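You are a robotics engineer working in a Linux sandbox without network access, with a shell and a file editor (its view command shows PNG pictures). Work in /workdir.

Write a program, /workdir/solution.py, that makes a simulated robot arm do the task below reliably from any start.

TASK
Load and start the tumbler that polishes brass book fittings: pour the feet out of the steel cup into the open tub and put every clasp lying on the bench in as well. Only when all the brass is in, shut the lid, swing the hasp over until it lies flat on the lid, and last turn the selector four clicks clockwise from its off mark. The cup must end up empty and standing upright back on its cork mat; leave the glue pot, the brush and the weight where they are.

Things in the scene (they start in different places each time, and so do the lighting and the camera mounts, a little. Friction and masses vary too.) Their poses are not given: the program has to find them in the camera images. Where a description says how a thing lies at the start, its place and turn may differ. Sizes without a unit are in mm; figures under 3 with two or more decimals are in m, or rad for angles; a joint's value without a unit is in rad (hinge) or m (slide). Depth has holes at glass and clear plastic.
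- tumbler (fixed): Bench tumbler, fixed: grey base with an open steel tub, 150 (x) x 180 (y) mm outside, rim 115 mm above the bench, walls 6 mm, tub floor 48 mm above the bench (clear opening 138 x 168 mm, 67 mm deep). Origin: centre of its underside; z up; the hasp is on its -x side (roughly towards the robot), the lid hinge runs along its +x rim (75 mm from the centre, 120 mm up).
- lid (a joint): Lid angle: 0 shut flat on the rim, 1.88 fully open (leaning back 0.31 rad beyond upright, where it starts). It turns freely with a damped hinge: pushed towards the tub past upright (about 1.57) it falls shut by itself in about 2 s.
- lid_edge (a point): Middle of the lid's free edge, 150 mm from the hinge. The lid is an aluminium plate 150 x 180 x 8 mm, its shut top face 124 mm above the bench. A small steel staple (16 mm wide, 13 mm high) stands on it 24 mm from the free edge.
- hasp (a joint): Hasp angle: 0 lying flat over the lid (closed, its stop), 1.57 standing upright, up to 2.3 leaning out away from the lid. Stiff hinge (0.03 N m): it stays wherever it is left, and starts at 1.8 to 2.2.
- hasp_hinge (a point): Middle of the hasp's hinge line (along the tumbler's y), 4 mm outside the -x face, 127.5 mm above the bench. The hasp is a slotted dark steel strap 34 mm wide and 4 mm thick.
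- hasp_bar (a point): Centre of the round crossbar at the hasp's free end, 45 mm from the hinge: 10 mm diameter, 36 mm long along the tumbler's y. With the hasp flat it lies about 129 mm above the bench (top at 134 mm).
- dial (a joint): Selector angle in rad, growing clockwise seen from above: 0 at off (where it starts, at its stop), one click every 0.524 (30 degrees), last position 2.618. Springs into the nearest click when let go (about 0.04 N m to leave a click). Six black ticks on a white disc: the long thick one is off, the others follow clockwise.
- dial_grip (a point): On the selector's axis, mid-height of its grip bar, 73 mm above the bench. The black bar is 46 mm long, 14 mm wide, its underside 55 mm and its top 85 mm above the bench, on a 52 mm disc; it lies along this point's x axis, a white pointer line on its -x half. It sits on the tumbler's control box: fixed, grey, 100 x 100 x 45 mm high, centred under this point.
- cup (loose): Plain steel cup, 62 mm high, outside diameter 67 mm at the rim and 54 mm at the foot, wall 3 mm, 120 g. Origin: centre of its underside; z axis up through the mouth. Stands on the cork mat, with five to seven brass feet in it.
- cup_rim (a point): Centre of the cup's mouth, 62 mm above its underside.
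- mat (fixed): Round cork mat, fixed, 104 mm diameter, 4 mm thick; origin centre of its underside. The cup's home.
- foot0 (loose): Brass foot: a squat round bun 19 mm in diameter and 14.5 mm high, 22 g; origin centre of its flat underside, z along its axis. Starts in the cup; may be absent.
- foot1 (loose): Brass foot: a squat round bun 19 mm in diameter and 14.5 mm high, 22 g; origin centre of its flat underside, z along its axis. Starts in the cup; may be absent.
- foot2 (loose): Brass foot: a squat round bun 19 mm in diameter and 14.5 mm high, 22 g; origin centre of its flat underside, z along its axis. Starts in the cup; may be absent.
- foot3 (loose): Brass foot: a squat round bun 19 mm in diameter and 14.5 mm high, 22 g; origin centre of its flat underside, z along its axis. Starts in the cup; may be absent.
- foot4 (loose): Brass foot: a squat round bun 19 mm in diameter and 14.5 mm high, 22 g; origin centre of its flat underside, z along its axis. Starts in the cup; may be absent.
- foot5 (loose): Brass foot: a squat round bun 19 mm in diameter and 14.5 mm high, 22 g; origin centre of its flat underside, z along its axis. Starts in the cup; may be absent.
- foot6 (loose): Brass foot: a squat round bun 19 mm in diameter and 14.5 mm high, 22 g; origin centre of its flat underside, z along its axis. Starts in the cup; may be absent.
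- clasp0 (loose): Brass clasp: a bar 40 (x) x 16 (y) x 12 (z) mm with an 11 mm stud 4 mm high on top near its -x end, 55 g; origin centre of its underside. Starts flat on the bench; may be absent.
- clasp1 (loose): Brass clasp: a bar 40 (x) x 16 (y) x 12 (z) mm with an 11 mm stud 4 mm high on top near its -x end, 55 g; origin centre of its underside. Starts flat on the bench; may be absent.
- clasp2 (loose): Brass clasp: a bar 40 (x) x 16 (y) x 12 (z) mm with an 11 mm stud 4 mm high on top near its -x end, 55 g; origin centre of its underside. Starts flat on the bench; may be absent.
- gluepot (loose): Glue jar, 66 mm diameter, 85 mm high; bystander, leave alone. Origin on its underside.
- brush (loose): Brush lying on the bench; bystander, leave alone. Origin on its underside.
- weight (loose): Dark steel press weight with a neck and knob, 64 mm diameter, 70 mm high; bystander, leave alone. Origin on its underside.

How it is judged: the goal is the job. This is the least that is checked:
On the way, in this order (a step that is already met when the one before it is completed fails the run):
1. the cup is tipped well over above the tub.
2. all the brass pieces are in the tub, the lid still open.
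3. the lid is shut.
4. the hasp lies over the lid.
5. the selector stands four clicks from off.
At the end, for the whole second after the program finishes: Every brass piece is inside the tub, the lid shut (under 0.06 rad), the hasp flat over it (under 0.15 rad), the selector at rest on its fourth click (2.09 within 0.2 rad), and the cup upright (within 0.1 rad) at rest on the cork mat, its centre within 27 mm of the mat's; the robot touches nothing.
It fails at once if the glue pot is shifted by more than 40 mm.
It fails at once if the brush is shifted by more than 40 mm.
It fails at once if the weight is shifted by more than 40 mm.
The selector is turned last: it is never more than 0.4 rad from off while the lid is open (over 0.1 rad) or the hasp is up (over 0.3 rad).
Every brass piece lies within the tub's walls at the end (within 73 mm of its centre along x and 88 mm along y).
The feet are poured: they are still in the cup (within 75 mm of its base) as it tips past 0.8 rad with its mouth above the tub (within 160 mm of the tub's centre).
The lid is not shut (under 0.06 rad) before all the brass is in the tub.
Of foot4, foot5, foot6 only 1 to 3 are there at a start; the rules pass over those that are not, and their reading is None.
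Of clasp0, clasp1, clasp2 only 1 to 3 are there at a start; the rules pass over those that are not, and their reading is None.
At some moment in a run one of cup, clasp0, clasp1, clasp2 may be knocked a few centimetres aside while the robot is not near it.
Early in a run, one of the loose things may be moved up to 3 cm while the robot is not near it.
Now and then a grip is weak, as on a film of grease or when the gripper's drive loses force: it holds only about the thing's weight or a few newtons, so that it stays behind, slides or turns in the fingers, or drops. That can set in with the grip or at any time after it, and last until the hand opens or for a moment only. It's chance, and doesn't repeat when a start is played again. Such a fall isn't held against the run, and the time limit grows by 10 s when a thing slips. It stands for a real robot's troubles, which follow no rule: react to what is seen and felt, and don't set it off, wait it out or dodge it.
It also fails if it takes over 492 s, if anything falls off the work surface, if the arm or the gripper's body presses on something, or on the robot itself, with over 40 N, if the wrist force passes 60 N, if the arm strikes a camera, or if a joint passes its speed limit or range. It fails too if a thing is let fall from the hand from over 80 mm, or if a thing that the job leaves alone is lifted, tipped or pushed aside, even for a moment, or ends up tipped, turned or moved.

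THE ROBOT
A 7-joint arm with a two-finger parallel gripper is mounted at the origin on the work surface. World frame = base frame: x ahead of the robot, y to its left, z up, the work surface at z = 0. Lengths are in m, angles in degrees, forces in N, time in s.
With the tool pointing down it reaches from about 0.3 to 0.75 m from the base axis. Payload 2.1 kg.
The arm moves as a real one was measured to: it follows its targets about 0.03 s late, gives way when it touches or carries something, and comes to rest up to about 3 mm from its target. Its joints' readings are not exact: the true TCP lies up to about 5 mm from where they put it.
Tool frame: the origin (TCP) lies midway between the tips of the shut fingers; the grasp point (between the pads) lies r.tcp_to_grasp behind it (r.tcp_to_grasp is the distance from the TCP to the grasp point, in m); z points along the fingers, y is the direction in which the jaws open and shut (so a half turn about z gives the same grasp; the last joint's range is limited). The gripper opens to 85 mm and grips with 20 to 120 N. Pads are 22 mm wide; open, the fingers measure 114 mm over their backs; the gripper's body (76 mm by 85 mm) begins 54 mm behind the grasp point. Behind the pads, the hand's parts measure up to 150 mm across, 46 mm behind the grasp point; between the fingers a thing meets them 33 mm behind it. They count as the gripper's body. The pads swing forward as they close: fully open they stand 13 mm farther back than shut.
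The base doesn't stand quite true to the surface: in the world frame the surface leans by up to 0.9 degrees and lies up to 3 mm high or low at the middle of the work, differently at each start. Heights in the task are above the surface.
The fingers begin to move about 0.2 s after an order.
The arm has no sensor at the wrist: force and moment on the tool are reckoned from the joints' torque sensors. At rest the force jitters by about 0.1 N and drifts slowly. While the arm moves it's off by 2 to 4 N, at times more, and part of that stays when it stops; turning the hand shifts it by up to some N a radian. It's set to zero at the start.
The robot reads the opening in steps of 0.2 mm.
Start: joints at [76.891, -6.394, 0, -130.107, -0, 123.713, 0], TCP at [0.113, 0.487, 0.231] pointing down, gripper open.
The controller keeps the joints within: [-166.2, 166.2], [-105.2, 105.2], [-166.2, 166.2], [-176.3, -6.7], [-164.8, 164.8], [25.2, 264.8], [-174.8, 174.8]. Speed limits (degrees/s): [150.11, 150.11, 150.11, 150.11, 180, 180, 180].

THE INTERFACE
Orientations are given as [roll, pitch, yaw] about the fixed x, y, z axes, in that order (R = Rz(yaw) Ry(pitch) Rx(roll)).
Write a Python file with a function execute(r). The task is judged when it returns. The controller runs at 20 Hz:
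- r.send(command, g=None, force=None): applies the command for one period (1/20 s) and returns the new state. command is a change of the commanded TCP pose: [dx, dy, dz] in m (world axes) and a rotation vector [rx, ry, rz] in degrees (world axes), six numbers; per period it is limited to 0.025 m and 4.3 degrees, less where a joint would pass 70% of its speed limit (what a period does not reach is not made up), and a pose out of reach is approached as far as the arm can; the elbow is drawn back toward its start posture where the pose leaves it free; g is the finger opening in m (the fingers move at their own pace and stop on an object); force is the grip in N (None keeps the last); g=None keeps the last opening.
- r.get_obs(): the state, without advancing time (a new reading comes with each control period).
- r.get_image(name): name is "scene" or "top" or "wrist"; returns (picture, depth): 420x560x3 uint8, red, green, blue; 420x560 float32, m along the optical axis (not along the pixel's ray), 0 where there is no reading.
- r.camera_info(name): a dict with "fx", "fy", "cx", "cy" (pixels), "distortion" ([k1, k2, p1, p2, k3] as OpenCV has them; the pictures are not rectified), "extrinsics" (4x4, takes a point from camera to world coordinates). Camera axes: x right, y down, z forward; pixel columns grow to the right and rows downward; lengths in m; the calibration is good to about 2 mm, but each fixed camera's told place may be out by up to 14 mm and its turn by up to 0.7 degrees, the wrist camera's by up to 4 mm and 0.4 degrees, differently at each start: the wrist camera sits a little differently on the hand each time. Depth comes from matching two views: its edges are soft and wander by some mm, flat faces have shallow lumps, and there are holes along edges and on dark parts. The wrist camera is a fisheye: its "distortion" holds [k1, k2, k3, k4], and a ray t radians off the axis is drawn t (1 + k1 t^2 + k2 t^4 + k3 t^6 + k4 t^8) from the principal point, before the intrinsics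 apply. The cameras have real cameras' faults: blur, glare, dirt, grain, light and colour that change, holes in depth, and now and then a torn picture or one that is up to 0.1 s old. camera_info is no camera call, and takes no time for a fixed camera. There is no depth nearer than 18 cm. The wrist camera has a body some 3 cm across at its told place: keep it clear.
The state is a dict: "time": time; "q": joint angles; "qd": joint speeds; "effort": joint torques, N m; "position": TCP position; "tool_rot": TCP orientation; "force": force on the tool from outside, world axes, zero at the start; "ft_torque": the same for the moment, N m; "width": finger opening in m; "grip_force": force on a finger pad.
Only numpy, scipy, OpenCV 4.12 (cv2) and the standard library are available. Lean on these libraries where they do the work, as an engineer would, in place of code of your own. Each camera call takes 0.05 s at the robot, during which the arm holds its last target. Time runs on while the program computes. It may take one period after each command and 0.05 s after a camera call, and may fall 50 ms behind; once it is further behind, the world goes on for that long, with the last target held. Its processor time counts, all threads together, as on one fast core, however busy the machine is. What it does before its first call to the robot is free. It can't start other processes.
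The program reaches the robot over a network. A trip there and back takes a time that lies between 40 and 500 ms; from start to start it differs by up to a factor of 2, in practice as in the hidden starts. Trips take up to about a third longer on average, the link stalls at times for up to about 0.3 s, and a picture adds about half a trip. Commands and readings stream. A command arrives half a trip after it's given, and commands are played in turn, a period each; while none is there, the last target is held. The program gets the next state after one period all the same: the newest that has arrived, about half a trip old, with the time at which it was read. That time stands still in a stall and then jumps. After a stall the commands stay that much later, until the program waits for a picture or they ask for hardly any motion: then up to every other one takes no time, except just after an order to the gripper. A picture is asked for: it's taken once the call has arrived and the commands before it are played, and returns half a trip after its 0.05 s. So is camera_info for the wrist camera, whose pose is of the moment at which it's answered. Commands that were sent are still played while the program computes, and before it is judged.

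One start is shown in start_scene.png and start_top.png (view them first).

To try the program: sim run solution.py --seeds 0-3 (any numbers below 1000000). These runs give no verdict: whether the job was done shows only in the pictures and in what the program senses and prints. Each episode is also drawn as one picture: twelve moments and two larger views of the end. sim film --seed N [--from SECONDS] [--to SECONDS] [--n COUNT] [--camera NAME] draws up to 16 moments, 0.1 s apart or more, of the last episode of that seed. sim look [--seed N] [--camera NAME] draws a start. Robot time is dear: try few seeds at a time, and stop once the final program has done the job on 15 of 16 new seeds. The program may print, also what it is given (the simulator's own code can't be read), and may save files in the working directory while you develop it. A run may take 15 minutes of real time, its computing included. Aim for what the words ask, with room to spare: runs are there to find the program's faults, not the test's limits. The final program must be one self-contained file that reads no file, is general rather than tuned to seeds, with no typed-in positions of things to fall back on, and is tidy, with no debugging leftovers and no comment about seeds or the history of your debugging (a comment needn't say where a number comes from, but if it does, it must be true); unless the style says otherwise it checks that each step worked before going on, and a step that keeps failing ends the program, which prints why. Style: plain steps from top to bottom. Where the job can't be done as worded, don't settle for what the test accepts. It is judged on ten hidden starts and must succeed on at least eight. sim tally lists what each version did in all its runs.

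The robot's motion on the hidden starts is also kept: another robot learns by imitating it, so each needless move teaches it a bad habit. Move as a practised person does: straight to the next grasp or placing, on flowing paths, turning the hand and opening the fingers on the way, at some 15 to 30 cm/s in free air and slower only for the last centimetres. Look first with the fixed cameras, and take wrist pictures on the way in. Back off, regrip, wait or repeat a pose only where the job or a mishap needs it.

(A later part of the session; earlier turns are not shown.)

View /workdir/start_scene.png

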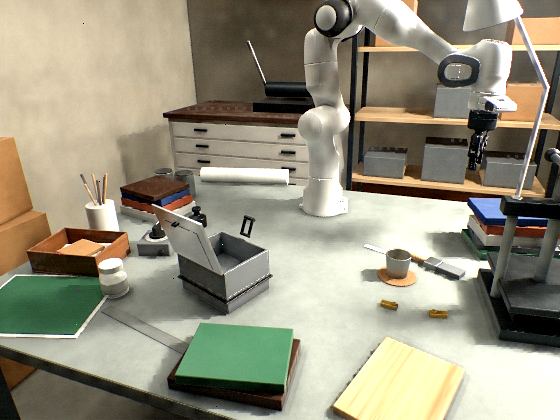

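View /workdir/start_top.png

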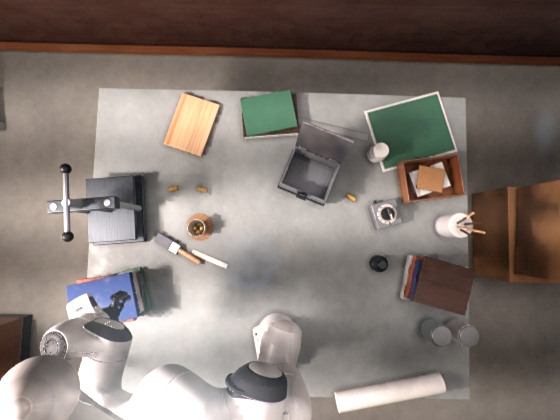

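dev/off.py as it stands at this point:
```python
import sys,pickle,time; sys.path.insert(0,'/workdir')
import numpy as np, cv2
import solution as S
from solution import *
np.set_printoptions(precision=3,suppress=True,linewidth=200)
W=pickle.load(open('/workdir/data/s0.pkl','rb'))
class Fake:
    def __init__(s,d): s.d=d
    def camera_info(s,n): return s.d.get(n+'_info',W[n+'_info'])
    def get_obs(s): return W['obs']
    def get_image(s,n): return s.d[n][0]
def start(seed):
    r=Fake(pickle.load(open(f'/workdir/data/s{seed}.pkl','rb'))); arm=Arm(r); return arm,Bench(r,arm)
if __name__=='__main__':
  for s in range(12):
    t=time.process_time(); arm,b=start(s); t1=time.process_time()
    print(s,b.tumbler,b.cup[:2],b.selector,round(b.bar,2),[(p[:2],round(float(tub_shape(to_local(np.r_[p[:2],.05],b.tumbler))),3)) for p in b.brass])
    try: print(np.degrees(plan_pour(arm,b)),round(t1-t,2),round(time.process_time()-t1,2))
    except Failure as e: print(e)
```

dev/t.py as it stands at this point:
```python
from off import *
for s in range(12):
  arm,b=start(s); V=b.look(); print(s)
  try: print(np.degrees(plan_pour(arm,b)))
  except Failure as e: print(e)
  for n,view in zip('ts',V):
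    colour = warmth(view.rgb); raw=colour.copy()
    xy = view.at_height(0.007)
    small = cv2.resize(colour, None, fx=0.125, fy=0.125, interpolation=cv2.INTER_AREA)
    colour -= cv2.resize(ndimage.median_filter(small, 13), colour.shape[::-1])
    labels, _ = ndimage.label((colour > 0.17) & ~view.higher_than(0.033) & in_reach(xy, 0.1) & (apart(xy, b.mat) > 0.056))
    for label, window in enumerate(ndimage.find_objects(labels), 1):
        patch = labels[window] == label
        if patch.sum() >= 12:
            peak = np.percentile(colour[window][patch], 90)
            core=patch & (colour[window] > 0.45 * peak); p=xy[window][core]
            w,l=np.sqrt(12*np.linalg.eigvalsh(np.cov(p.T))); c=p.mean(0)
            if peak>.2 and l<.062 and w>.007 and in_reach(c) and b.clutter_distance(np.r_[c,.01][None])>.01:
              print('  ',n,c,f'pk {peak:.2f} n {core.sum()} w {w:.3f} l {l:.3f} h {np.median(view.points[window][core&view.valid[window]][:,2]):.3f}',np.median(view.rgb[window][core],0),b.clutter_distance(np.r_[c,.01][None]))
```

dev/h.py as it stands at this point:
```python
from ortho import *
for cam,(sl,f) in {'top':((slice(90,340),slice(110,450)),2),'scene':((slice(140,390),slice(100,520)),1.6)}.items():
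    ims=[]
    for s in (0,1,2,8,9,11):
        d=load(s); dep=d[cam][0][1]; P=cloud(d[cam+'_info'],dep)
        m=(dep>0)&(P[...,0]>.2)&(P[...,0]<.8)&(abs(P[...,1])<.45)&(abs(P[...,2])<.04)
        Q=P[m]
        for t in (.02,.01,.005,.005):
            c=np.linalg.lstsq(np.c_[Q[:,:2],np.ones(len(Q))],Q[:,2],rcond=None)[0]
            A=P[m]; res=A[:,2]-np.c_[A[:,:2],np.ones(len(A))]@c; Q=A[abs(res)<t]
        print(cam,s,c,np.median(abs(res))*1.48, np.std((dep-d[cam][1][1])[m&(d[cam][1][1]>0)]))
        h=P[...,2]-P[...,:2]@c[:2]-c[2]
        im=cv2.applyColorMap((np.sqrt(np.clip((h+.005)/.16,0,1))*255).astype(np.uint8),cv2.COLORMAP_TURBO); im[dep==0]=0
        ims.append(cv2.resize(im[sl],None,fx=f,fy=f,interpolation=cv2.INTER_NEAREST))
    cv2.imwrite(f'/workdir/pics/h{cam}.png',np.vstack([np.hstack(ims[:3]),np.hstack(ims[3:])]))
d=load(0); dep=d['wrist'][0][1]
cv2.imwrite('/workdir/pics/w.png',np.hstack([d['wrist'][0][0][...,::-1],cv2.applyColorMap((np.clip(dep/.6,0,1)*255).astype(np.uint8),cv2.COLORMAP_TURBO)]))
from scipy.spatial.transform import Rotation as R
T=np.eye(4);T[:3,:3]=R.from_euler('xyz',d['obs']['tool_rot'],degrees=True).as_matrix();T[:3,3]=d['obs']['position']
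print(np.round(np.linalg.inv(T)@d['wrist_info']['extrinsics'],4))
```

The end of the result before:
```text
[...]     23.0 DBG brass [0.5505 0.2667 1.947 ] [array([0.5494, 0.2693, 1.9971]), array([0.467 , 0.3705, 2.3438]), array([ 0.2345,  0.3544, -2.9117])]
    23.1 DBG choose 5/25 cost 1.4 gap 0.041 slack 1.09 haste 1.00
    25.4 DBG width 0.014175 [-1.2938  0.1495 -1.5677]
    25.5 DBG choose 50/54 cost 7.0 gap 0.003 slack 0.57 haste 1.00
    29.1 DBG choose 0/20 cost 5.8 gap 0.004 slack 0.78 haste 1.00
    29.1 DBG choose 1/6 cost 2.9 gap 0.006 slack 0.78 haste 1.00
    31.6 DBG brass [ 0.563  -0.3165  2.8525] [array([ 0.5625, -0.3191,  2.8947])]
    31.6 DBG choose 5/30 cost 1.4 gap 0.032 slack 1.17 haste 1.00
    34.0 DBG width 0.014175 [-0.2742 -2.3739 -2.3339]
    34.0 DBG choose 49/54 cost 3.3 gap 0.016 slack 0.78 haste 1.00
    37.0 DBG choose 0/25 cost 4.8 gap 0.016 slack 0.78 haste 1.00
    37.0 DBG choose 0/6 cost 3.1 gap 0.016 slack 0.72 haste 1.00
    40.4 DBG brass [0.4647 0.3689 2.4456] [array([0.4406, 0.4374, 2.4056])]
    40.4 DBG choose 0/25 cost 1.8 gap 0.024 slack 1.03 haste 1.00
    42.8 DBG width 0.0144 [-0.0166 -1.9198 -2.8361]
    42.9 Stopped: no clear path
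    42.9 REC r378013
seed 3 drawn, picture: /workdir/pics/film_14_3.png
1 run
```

```bash
cd /workdir/dev; cat > show.py <<'E'
import sys,pickle,cv2,numpy as np
d=pickle.load(open(f'/workdir/data/run{sys.argv[1]}.pkl','rb'))
ims=[]
for k,(n,a,o,i) in enumerate(d['pics']):
    if n!='wrist' and len(sys.argv)<3: continue
    im=a[0][...,::-1].copy(); cv2.putText(im,f"{k} t={o['time']:.1f}",(5,20),0,.6,(0,0,255),2); ims.append(im)
while len(ims)%4: ims.append(ims[0]*0)
cv2.imwrite('/workdir/pics/w.png',np.vstack([np.hstack(ims[i:i+4]) for i in range(0,len(ims),4)]))
E
python3 show.py 3; sim tally | tail -3; sim film --seed 3 --from 7 --to 20 --n 16; python3 - <<'E'
import pickle,numpy as np
np.set_printoptions(precision=1,suppress=True)
d=pickle.load(open('/workdir/data/run3.pkl','rb'))
for c,g,f,o in d['log']:
  if 6.5<o['time']<8.6 or 18.5<o['time']<20.8 or 24.3<o['time']<25.8: print(round(o['time'],2),g,round(o['width'],4),round(o['grip_force'],1),o['force'],o['position']*1e3)
E
```

View /workdir/pics/w.png

```text
version 3, dev/exp1.py: 1 runs, on seeds 3; peak wrist force 25 N, highest fall 0 mm, largest shift of a thing to be left alone 0 mm
version 4, dev/run.py: 1 runs, on seeds 3; peak wrist force 7 N, highest fall 46 mm, largest shift of a thing to be left alone 0 mm
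The program as it stands hasn't run.
picture: /workdir/dev/pics/part_0_3.png
6.53 0.085 0.0851 0.0 [-2.6  1.1 -2.2] [402.3 205.9  48.5]
6.58 0.085 0.0851 0.0 [-2.1  0.8 -2.4] [405.1 204.1  47.2]
6.63 0.085 0.0851 0.0 [-1.2  0.9 -1.9] [408.1 201.9  46.9]
6.67 0.085 0.0851 0.0 [-1.6 -0.7 -0.7] [410.4 200.2  46.4]
6.7 0.085 0.0851 0.0 [-1.2 -0.5 -1.4] [411.8 199.2  45.9]
6.75 0.085 0.0851 0.0 [-1.  -0.7 -1.2] [414.1 197.1  44.2]
6.8 0.085 0.0851 0.0 [-2.2 -0.8 -2.6] [416.2 195.2  41.7]
6.92 0.085 0.0851 0.0 [-2.6 -0.2 -3.1] [420.9 191.6  34.8]
6.97 0.0 0.0851 0.0 [-2.1 -1.1 -1.8] [423.2 190.3  32.5]
7.03 0.0 0.0851 0.0 [-1.8 -1.5 -2. ] [425.5 188.8  30.6]
7.08 0.0 0.0851 0.0 [-2.  -1.6 -1.3] [427.9 187.1  28.8]
7.12 0.0 0.0851 0.0 [-1.1 -2.1 -3. ] [430.  185.4  27.1]
7.17 0.0 0.0851 0.0 [-0.7 -1.1 -2.4] [431.8 183.9  25.3]
7.22 0.0 0.0851 0.0 [ 0.2 -0.4 -2.8] [433.  183.1  24.1]
7.27 0.0 0.0851 0.0 [-1.  -1.5 -2.5] [433.9 182.5  23. ]
7.32 0.0 0.0851 0.0 [-1.7 -1.1 -3.1] [434.3 182.5  22.4]
7.32 0.0 0.0851 0.0 [-1.7 -1.1 -3.1] [434.3 182.5  22.4]
7.39 0.0 0.0851 0.0 [-2.  -1.1 -2.6] [434.5 182.7  22.3]
7.44 0.0 0.0851 0.0 [-2.2 -1.  -2.9] [434.5 182.8  22.4]
7.49 0.0 0.0851 0.0 [-2.2 -1.2 -2.9] [434.5 182.8  22.4]
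7.55 0.0 0.0851 0.0 [-2.1 -1.1 -2.9] [434.6 182.7  22.4]
7.6 0.0 0.0851 0.0 [-1.9 -1.3 -2.7] [434.6 182.7  22.4]
7.65 0.0 0.0805 0.0 [-1.8 -1.3 -2.7] [434.6 182.8  22.4]
7.72 0.0 0.0704 0.0 [-1.8 -1.2 -2.6] [434.6 182.8  22.5]
7.78 0.0 0.0634 2.5 [-2.4 -0.7 -1.5] [434.6 182.7  22.5]
7.83 0.0 0.061 85.9 [-0.4 -0.8 -3.9] [435.1 183.2  23.3]
7.86 0.0 0.061 86.0 [-2.4 -1.2  1.5] [434.9 183.6  23. ]
7.91 0.0 0.061 86.1 [-2.4 -0.8 -0.6] [435.  183.4  23.1]
7.96 0.0 0.061 86.1 [-1.8 -0.9 -1.8] [435.  183.5  23.1]
8.01 0.0 0.061 86.1 [-2.  -0.8 -1.6] [435.  183.5  23.1]
8.06 0.0 0.061 86.0 [-2.1 -0.8 -1.3] [435.  183.5  23.1]
8.11 0.0 0.061 86.1 [-2.  -0.9 -1.5] [435.  183.4  23.1]
8.16 0.0 0.061 86.1 [-2.  -0.9 -1.7] [435.  183.5  23.1]
8.22 0.0 0.061 86.0 [-2.1 -0.9 -1.7] [435.  183.5  23.1]
8.27 0.0 0.061 86.1 [-2.  -1.  -1.7] [435.  183.5  23.1]
8.32 0.0 0.061 86.0 [-2.1 -1.  -1.6] [435.  183.5  23.1]
8.38 0.0 0.061 86.0 [-2.1 -1.  -1.7] [435.  183.5  23.1]
8.43 0.0 0.061 86.1 [-2.  -1.1 -1.8] [435.  183.4  23.1]
8.47 0.0 0.061 86.0 [-2.2 -1.  -1.8] [435.  183.5  23.2]
8.53 0.0 0.061 86.0 [-2.1 -1.  -2. ] [435.  183.5  23.2]
8.57 0.0 0.061 86.0 [-1.8 -0.9 -2.6] [435.1 183.5  23.2]
18.51 0.0 0.0605 85.7 [ 0.1 -2.3 -3.1] [435.6 172.1  62.5]
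18.57 0.0 0.0605 85.7 [-2.  -0.5 -4.3] [433.2 175.   52.6]
18.62 0.0 0.0605 85.7 [-0.3  0.5 -5.1] [431.7 176.6  45.4]
18.67 0.0 0.0605 85.7 [-3.9  0.7 -5.2] [431.1 177.6  39.8]
18.7 0.0 0.0605 85.7 [-2.9  0.2 -4.3] [431.1 178.   37. ]
18.75 0.0 0.0605 85.7 [-1.5 -0.8 -4.8] [431.6 178.4  34.3]
18.8 0.0 0.0605 85.7 [-0.2 -0.2 -4.4] [432.3 178.6  32.7]
19.63 0.085 0.0605 85.9 [-2.2 -1.7 -1.3] [433.7 179.1  22.6]
19.68 0.085 0.0605 85.9 [-2.2 -1.7 -1.2] [433.7 179.1  22.6]
19.75 0.085 0.0605 85.9 [-2.2 -1.6 -1.2] [433.7 179.2  22.6]
19.8 0.085 0.0605 85.9 [-2.2 -1.6 -1.3] [433.7 179.1  22.6]
19.85 0.085 0.0605 85.9 [-2.1 -1.7 -1.2] [433.7 179.1  22.6]
19.86 0.085 0.0605 85.9 [-2.1 -1.6 -1.2] [433.7 179.1  22.6]
19.88 0.085 0.0605 85.9 [-2.1 -1.6 -1.2] [433.7 179.1  22.6]
19.93 0.085 0.0605 85.9 [-2.2 -1.5 -1.2] [433.7 179.2  22.6]
19.98 0.085 0.0605 85.9 [-2.2 -1.5 -1.1] [433.7 179.1  22.6]
20.02 0.085 0.0605 85.8 [-2.5 -1.2 -0.6] [433.8 179.1  22.6]
20.03 0.085 0.0605 85.9 [-2.6 -1.1 -0.5] [433.8 179.1  22.6]
20.08 0.085 0.0605 85.9 [-2.6 -1.2 -0.8] [433.8 179.1  22.6]
20.13 0.085 0.0605 85.9 [-2.5 -1.8 -1.2] [433.9 179.1  22.6]
20.18 0.085 0.0612 48.8 [-1.8 -2.  -2.3] [433.9 179.1  22.6]
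20.35 0.085 0.0833 0.0 [-3.3 -1.4 -1.9] [434.  179.2  22.4]
20.42 0.085 0.0851 0.0 [-3.1 -1.2 -2.1] [433.9 179.2  22.4]
20.47 0.085 0.0851 0.0 [-3.1 -1.2 -2.4] [433.9 179.2  22.4]
20.52 0.085 0.0851 0.0 [-3.  -1.2 -2.5] [433.9 179.2  22.4]
20.54 0.085 0.0851 0.0 [-2.9 -1.3 -2.3] [433.9 179.2  22.4]
20.59 0.085 0.0851 0.0 [-2.7 -1.3 -2.4] [433.9 179.2  22.4]
20.64 0.085 0.0851 0.0 [-2.7 -1.3 -2.4] [433.8 179.3  22.4]
20.71 0.085 0.0851 0.0 [-2.7 -1.7 -2.4] [433.4 179.8  22.6]
20.76 0.085 0.0851 0.0 [-1.9 -2.5 -3.7] [432.6 181.1  23.6]
24.31 0.042 0.0421 0.0 [-1.6  0.5 -0.4] [549.2 269.1  40.5]
24.36 0.042 0.0421 0.0 [-0.8  0.1  0.4] [548.8 269.2  35.1]
24.41 0.0 0.0421 0.0 [-0.5 -0.8 -0.9] [548.3 269.1  28. ]
24.46 0.0 0.0421 0.0 [-1.  -1.3 -2.2] [548.  269.1  20.5]
24.51 0.0 0.0421 0.0 [-1.1 -0.  -1.8] [548.1 269.1  14. ]
24.57 0.0 0.0421 0.0 [-1.2 -0.1 -1.4] [548.6 269.2   8.5]
24.62 0.0 0.0421 0.0 [-0.7 -0.5 -2.1] [548.9 269.3   6.5]
24.68 0.0 0.0421 0.0 [-1.   0.2 -1.3] [549.1 269.4   5.5]
24.73 0.0 0.0421 0.0 [-1.4 -0.7 -1.6] [549.  269.5   4.5]
24.78 0.0 0.0421 0.0 [-1.4 -1.  -1.9] [548.9 269.5   3.4]
24.83 0.0 0.0421 0.0 [-1.3 -0.4 -2.4] [548.9 269.4   2.3]
24.9 0.0 0.0421 0.0 [-1.2 -0.1 -2.1] [548.9 269.4   1.4]
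24.95 0.0 0.0421 0.0 [-1.4  0.  -1.8] [549.  269.4   1.3]
25.0 0.0 0.0421 0.0 [-1.4  0.6 -1.7] [549.3 269.6   1.6]
25.07 0.0 0.0405 0.0 [-1.1  1.2 -1.2] [549.6 269.7   1.8]
25.12 0.0 0.0338 0.0 [-1.3  1.2 -1.5] [549.7 269.8   1.8]
25.17 0.0 0.0263 0.0 [-1.3  1.1 -1.3] [549.7 269.7   1.8]
25.2 0.0 0.0211 0.4 [-1.9  1.1 -0.7] [549.6 269.8   1.8]
25.2 0.0 0.0211 0.4 [-1.9  1.1 -0.7] [549.6 269.8   1.8]
25.23 0.0 0.0162 1.2 [-0.7  1.8 -2. ] [549.7 269.8   1.8]
25.28 0.0 0.0142 51.2 [-0.8  0.9 -1.4] [550.1 270.    2.4]
25.33 0.0 0.0142 51.2 [-0.8 -0.  -1.6] [550.1 270.    2.4]
25.4 0.0 0.0142 51.3 [-1.3  0.1 -1.6] [549.9 269.9   2. ]
25.52 0.0 0.0142 51.4 [-1.1  0.3 -0.9] [549.9 269.9   2. ]
25.61 0.0 0.0142 51.4 [-1.1  0.3 -1. ] [549.9 269.9   2. ]
25.66 0.0 0.0142 51.4 [-1.1  0.4 -0.8] [549.9 269.9   2. ]
25.74 0.0 0.0142 51.4 [-1.1  0.3 -0.7] [549.9 269.9   2. ]
25.79 0.0 0.0142 51.4 [-1.1  0.3 -0.6] [549.9 269.9   2. ]
```

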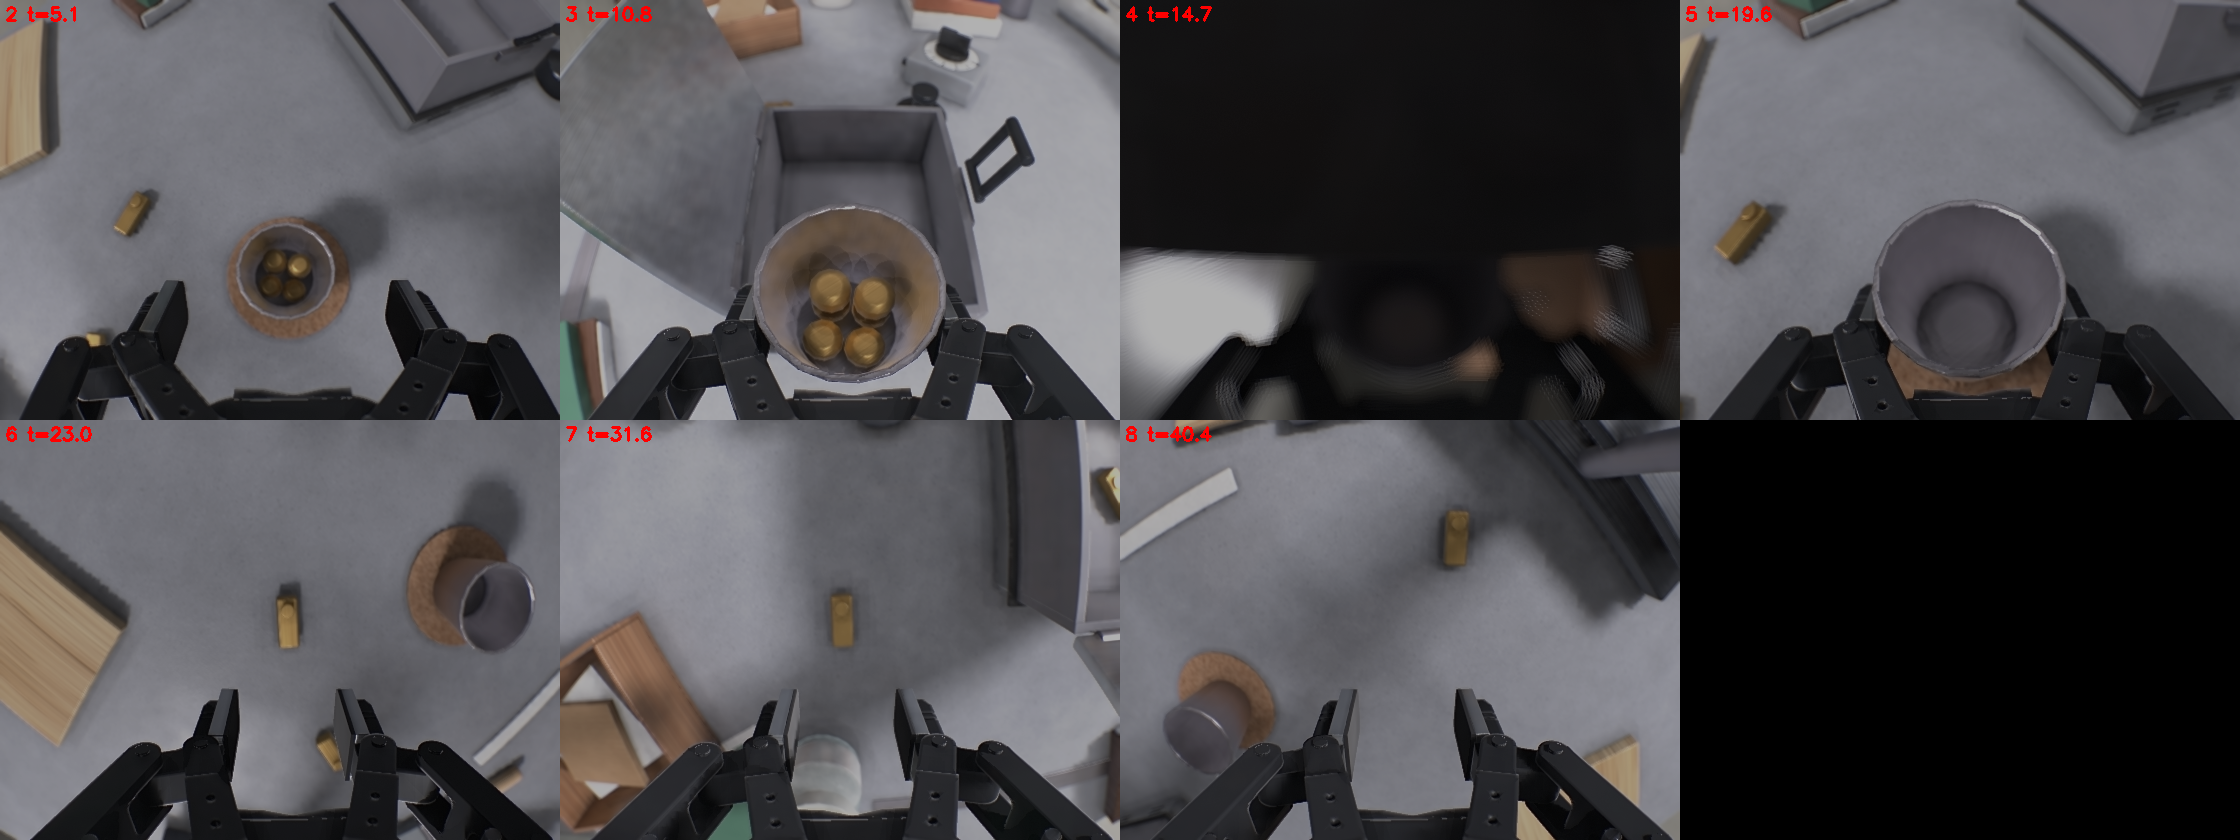

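View /workdir/dev/pics/part_0_3.png

```bash
cd /workdir/dev; export OMP_NUM_THREADS=1 OPENBLAS_NUM_THREADS=1; cat > t.py <<'E'
from off import *
d=pickle.load(open('../data/run3.pkl','rb'))
arm,b=start(3); b.move_landmark(np.array([0.5219,-0.0904,-0.2099])); b.cup=np.array([.4184,.19,0]); b.plane=np.array([.015,.005,-.012])
o=d['log'][-1][3]; arm.state=o; arm.pose=np.r_[o['position'],wrap(np.radians(o['tool_rot'])-(np.pi,0,0))]; print(arm.pose,o['q'])
lift=[Leg(backed_off(arm.pose, 0.02), 1.5 * SLOW), Leg(backed_off(arm.pose, 0.13))]
for yaw in yaws_near(b.tumbler[2],b.tumbler,np.pi):
  drop = pose_at(b.on_tumbler(0, .02, 0.083), yaw)
  for way in routes(lift[-1].pose, raised(drop, 0.08)):
    path=timed_path(arm.pose,lift+way+[Leg(drop,.15)])[::3]; q=predict_joints(arm.joints(),path[None],.15)[0]
    c,r=arm.spheres(link_frames(q),.028); g=b.distance(c)-r
    i=np.unravel_index(g.argmin(),g.shape); print(round(np.degrees(yaw)),g.min().round(3),i[0],len(g),i[1],c[i],b.clutter_distance(c[i][None]),np.degrees(q.min(0)).round(),np.degrees(q.max(0)).round(),abs(link_frames(q)[:,6,:3,3]-path[:,:3]).max())
cv2.imwrite('../pics/w.png',cv2.resize(cv2.applyColorMap(((b.clutter==0).sum(2)*5).astype(np.uint8),cv2.COLORMAP_TURBO)[::-1,::-1],None,fx=5,fy=5,interpolation=0))
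E
python3 t.py
```

View /workdir/pics/w.png

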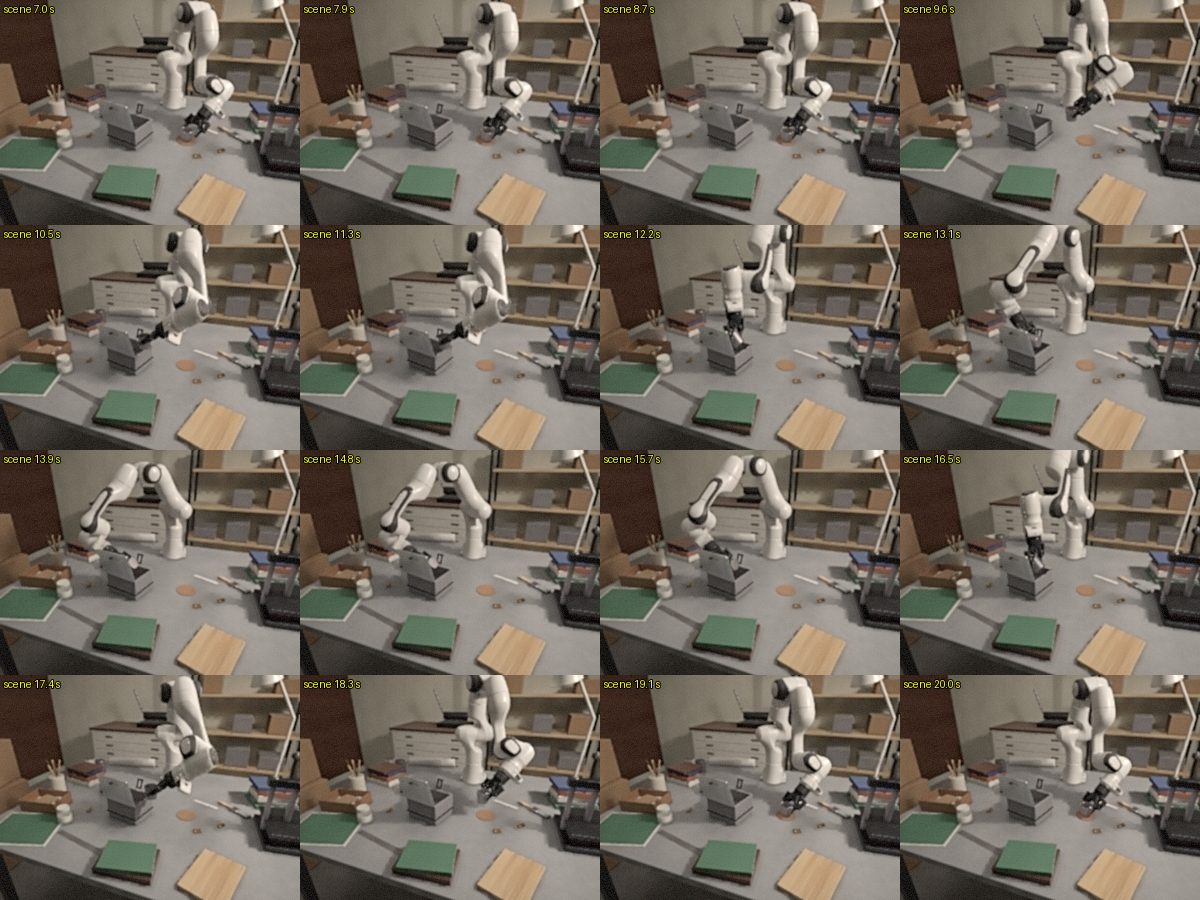

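```text
[ 0.441  0.438  0.001  0.001 -0.001 -0.738] [  39.547   34.267    5.336 -110.863   -5.311  144.961   90.575]
-12 0.019 21 23 4 [ 0.532 -0.041  0.134] [0.134] [   2.    2.  -13. -134.   -5.  132.    2.] [  40.   34.    5. -111.    4.  145.   90.] 6.430442301974537e-06
-12 0.019 21 23 4 [ 0.532 -0.041  0.138] [0.137] [   3.   -2.  -14. -132.   -5.  129.    2.] [  40.   34.    5. -111.    4.  145.   90.] 6.930786581482717e-06
-12 0.019 22 24 4 [ 0.532 -0.041  0.134] [0.134] [   5.  -14.  -18. -148.   -5.  133.    1.] [  40.   34.    5. -111.    5.  145.   90.] 1.333469114922492e-05
-12 0.019 23 24 4 [ 0.532 -0.041  0.128] [0.13] [  -1.    5.  -10. -131.   -5.  127.    2.] [  40.   34.    5. -111.    3.  145.   90.] 5.608350947317042e-06
-12 0.019 22 25 4 [ 0.532 -0.041  0.142] [0.139] [   3.   -5.  -15. -131.   -5.  123.    1.] [  40.   34.    5. -111.    4.  145.   90.] 6.764526930713721e-06
-12 0.019 26 29 4 [ 0.532 -0.041  0.141] [0.139] [   4.   -9.  -17. -131.   -5.  109.    1.] [  40.   34.    5. -107.    4.  145.   90.] 6.388615762076277e-06
```

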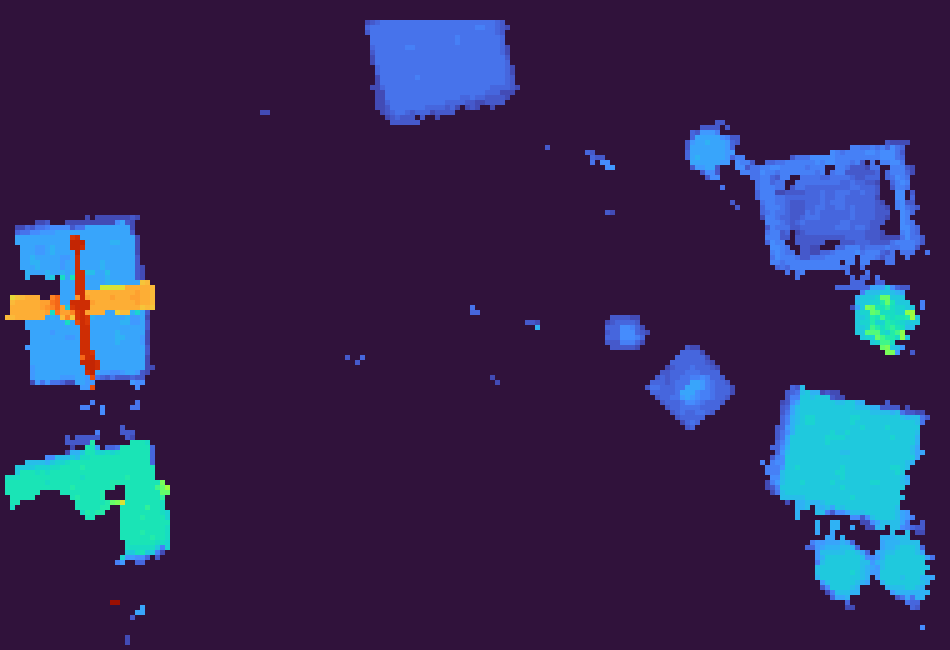

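```bash
cd /workdir/dev; export OMP_NUM_THREADS=1 OPENBLAS_NUM_THREADS=1; cat > replay.py <<'E'
from off import *
class Replay:
    """Feeds recorded pictures in order; states follow the recording."""
    def __init__(s,seed): s.d=pickle.load(open(f'/workdir/data/run{seed}.pkl','rb')); s.o=s.d['info']['obs']; s.k=0; s.i=0
    def camera_info(s,n): return s.d['info'][n]
    def get_obs(s): return s.o
    def get_image(s,n):
        m,a,s.o,s.i=s.d['pics'][s.k]; s.k+=1; assert m==n,(m,n); return a
    def send(s,c,g=None,force=None):
        s.o=s.d['log'][min(s.i,len(s.d['log'])-1)][3]; s.i+=1; return s.o
if __name__=='__main__': execute(Replay(sys.argv[1]))
E
cat > t.py <<'E'
from replay import *
old=Arm.choose
def ch(self,bench,plans,with_cup=True,load=None):
    try: return old(self,bench,plans,with_cup,load)
    except Failure:
        for p in plans[24:30]:
            path=timed_path(self.pose,p.legs)[::3]; q=predict_joints(self.joints(),path[None],.15)[0]; F=link_frames(q)
            c,r=self.spheres(F,p.opening); g=bench.distance(c)-r
            print(g.min(1),'\n',bench.distance(F[:,6,:3]@np.r_[load[:3],1])-load[3],bench.cup)
        raise
Arm.choose=ch
execute(Replay(3))
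E
python3 t.py | tail -14
```

```text
[0.025 0.025 0.025 0.025 0.025 0.031 0.056 0.095 0.11  0.09  0.082 0.084 0.093 0.088 0.059 0.043 0.045 0.045 0.036 0.033 0.027 0.014 0.01 ] 
 [ 0.057  0.057  0.057  0.057  0.057  0.063  0.09   0.13   0.108  0.083  0.069  0.067  0.074  0.091  0.057  0.031  0.025  0.026  0.039  0.03   0.009 -0.005 -0.009] [0.418 0.19  0.   ]
[0.025 0.025 0.025 0.025 0.025 0.031 0.056 0.093 0.129 0.118 0.119 0.128 0.134 0.117 0.087 0.066 0.058 0.052 0.04  0.035 0.032 0.017 0.01 ] 
 [ 0.057  0.057  0.057  0.057  0.057  0.063  0.089  0.128  0.124  0.109  0.105  0.11   0.115  0.116  0.082  0.054  0.039  0.033  0.037  0.035  0.014 -0.003 -0.009] [0.418 0.19  0.   ]
[0.025 0.025 0.025 0.025 0.025 0.031 0.055 0.093 0.117 0.101 0.099 0.105 0.111 0.112 0.089 0.063 0.047 0.036 0.048 0.035 0.033 0.025 0.014 0.01 ] 
 [ 0.057  0.057  0.057  0.057  0.057  0.064  0.091  0.131  0.111  0.09   0.081  0.086  0.091  0.097  0.083  0.052  0.036  0.033  0.029  0.04   0.029  0.008 -0.006 -0.009] [0.418 0.19  0.   ]
[0.025 0.025 0.025 0.025 0.025 0.03  0.054 0.08  0.114 0.136 0.139 0.149 0.155 0.14  0.108 0.076 0.055 0.051 0.048 0.035 0.033 0.025 0.014 0.01 ] 
 [ 0.057  0.057  0.057  0.057  0.057  0.062  0.085  0.12   0.142  0.133  0.133  0.14   0.141  0.139  0.109  0.073  0.043  0.032  0.028  0.039  0.029  0.008 -0.006 -0.009] [0.418 0.19  0.   ]
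[0.025 0.025 0.025 0.025 0.025 0.029 0.046 0.071 0.102 0.139 0.164 0.159 0.159 0.161 0.135 0.116 0.095 0.073 0.063 0.048 0.035 0.033 0.019 0.011 0.01 ] 
 [ 0.057  0.057  0.057  0.057  0.057  0.061  0.079  0.105  0.135  0.168  0.151  0.142  0.14   0.143  0.13   0.106  0.09   0.067  0.051  0.035  0.04   0.018 -0.001 -0.008 -0.009] [0.418 0.19  0.   ]
[0.025 0.025 0.025 0.025 0.025 0.027 0.037 0.052 0.079 0.112 0.141 0.177 0.216 0.254 0.258 0.238 0.206 0.178 0.157 0.139 0.117 0.088 0.069 0.049 0.035 0.033 0.019 0.01  0.01 ] 
 [ 0.057  0.057  0.057  0.057  0.057  0.06   0.07   0.085  0.1    0.116  0.142  0.178  0.218  0.241  0.239  0.234  0.202  0.172  0.148  0.129  0.103  0.072  0.054  0.039  0.039  0.017 -0.001 -0.008
 -0.009] [0.418 0.19  0.   ]
Stopped: no clear path
```

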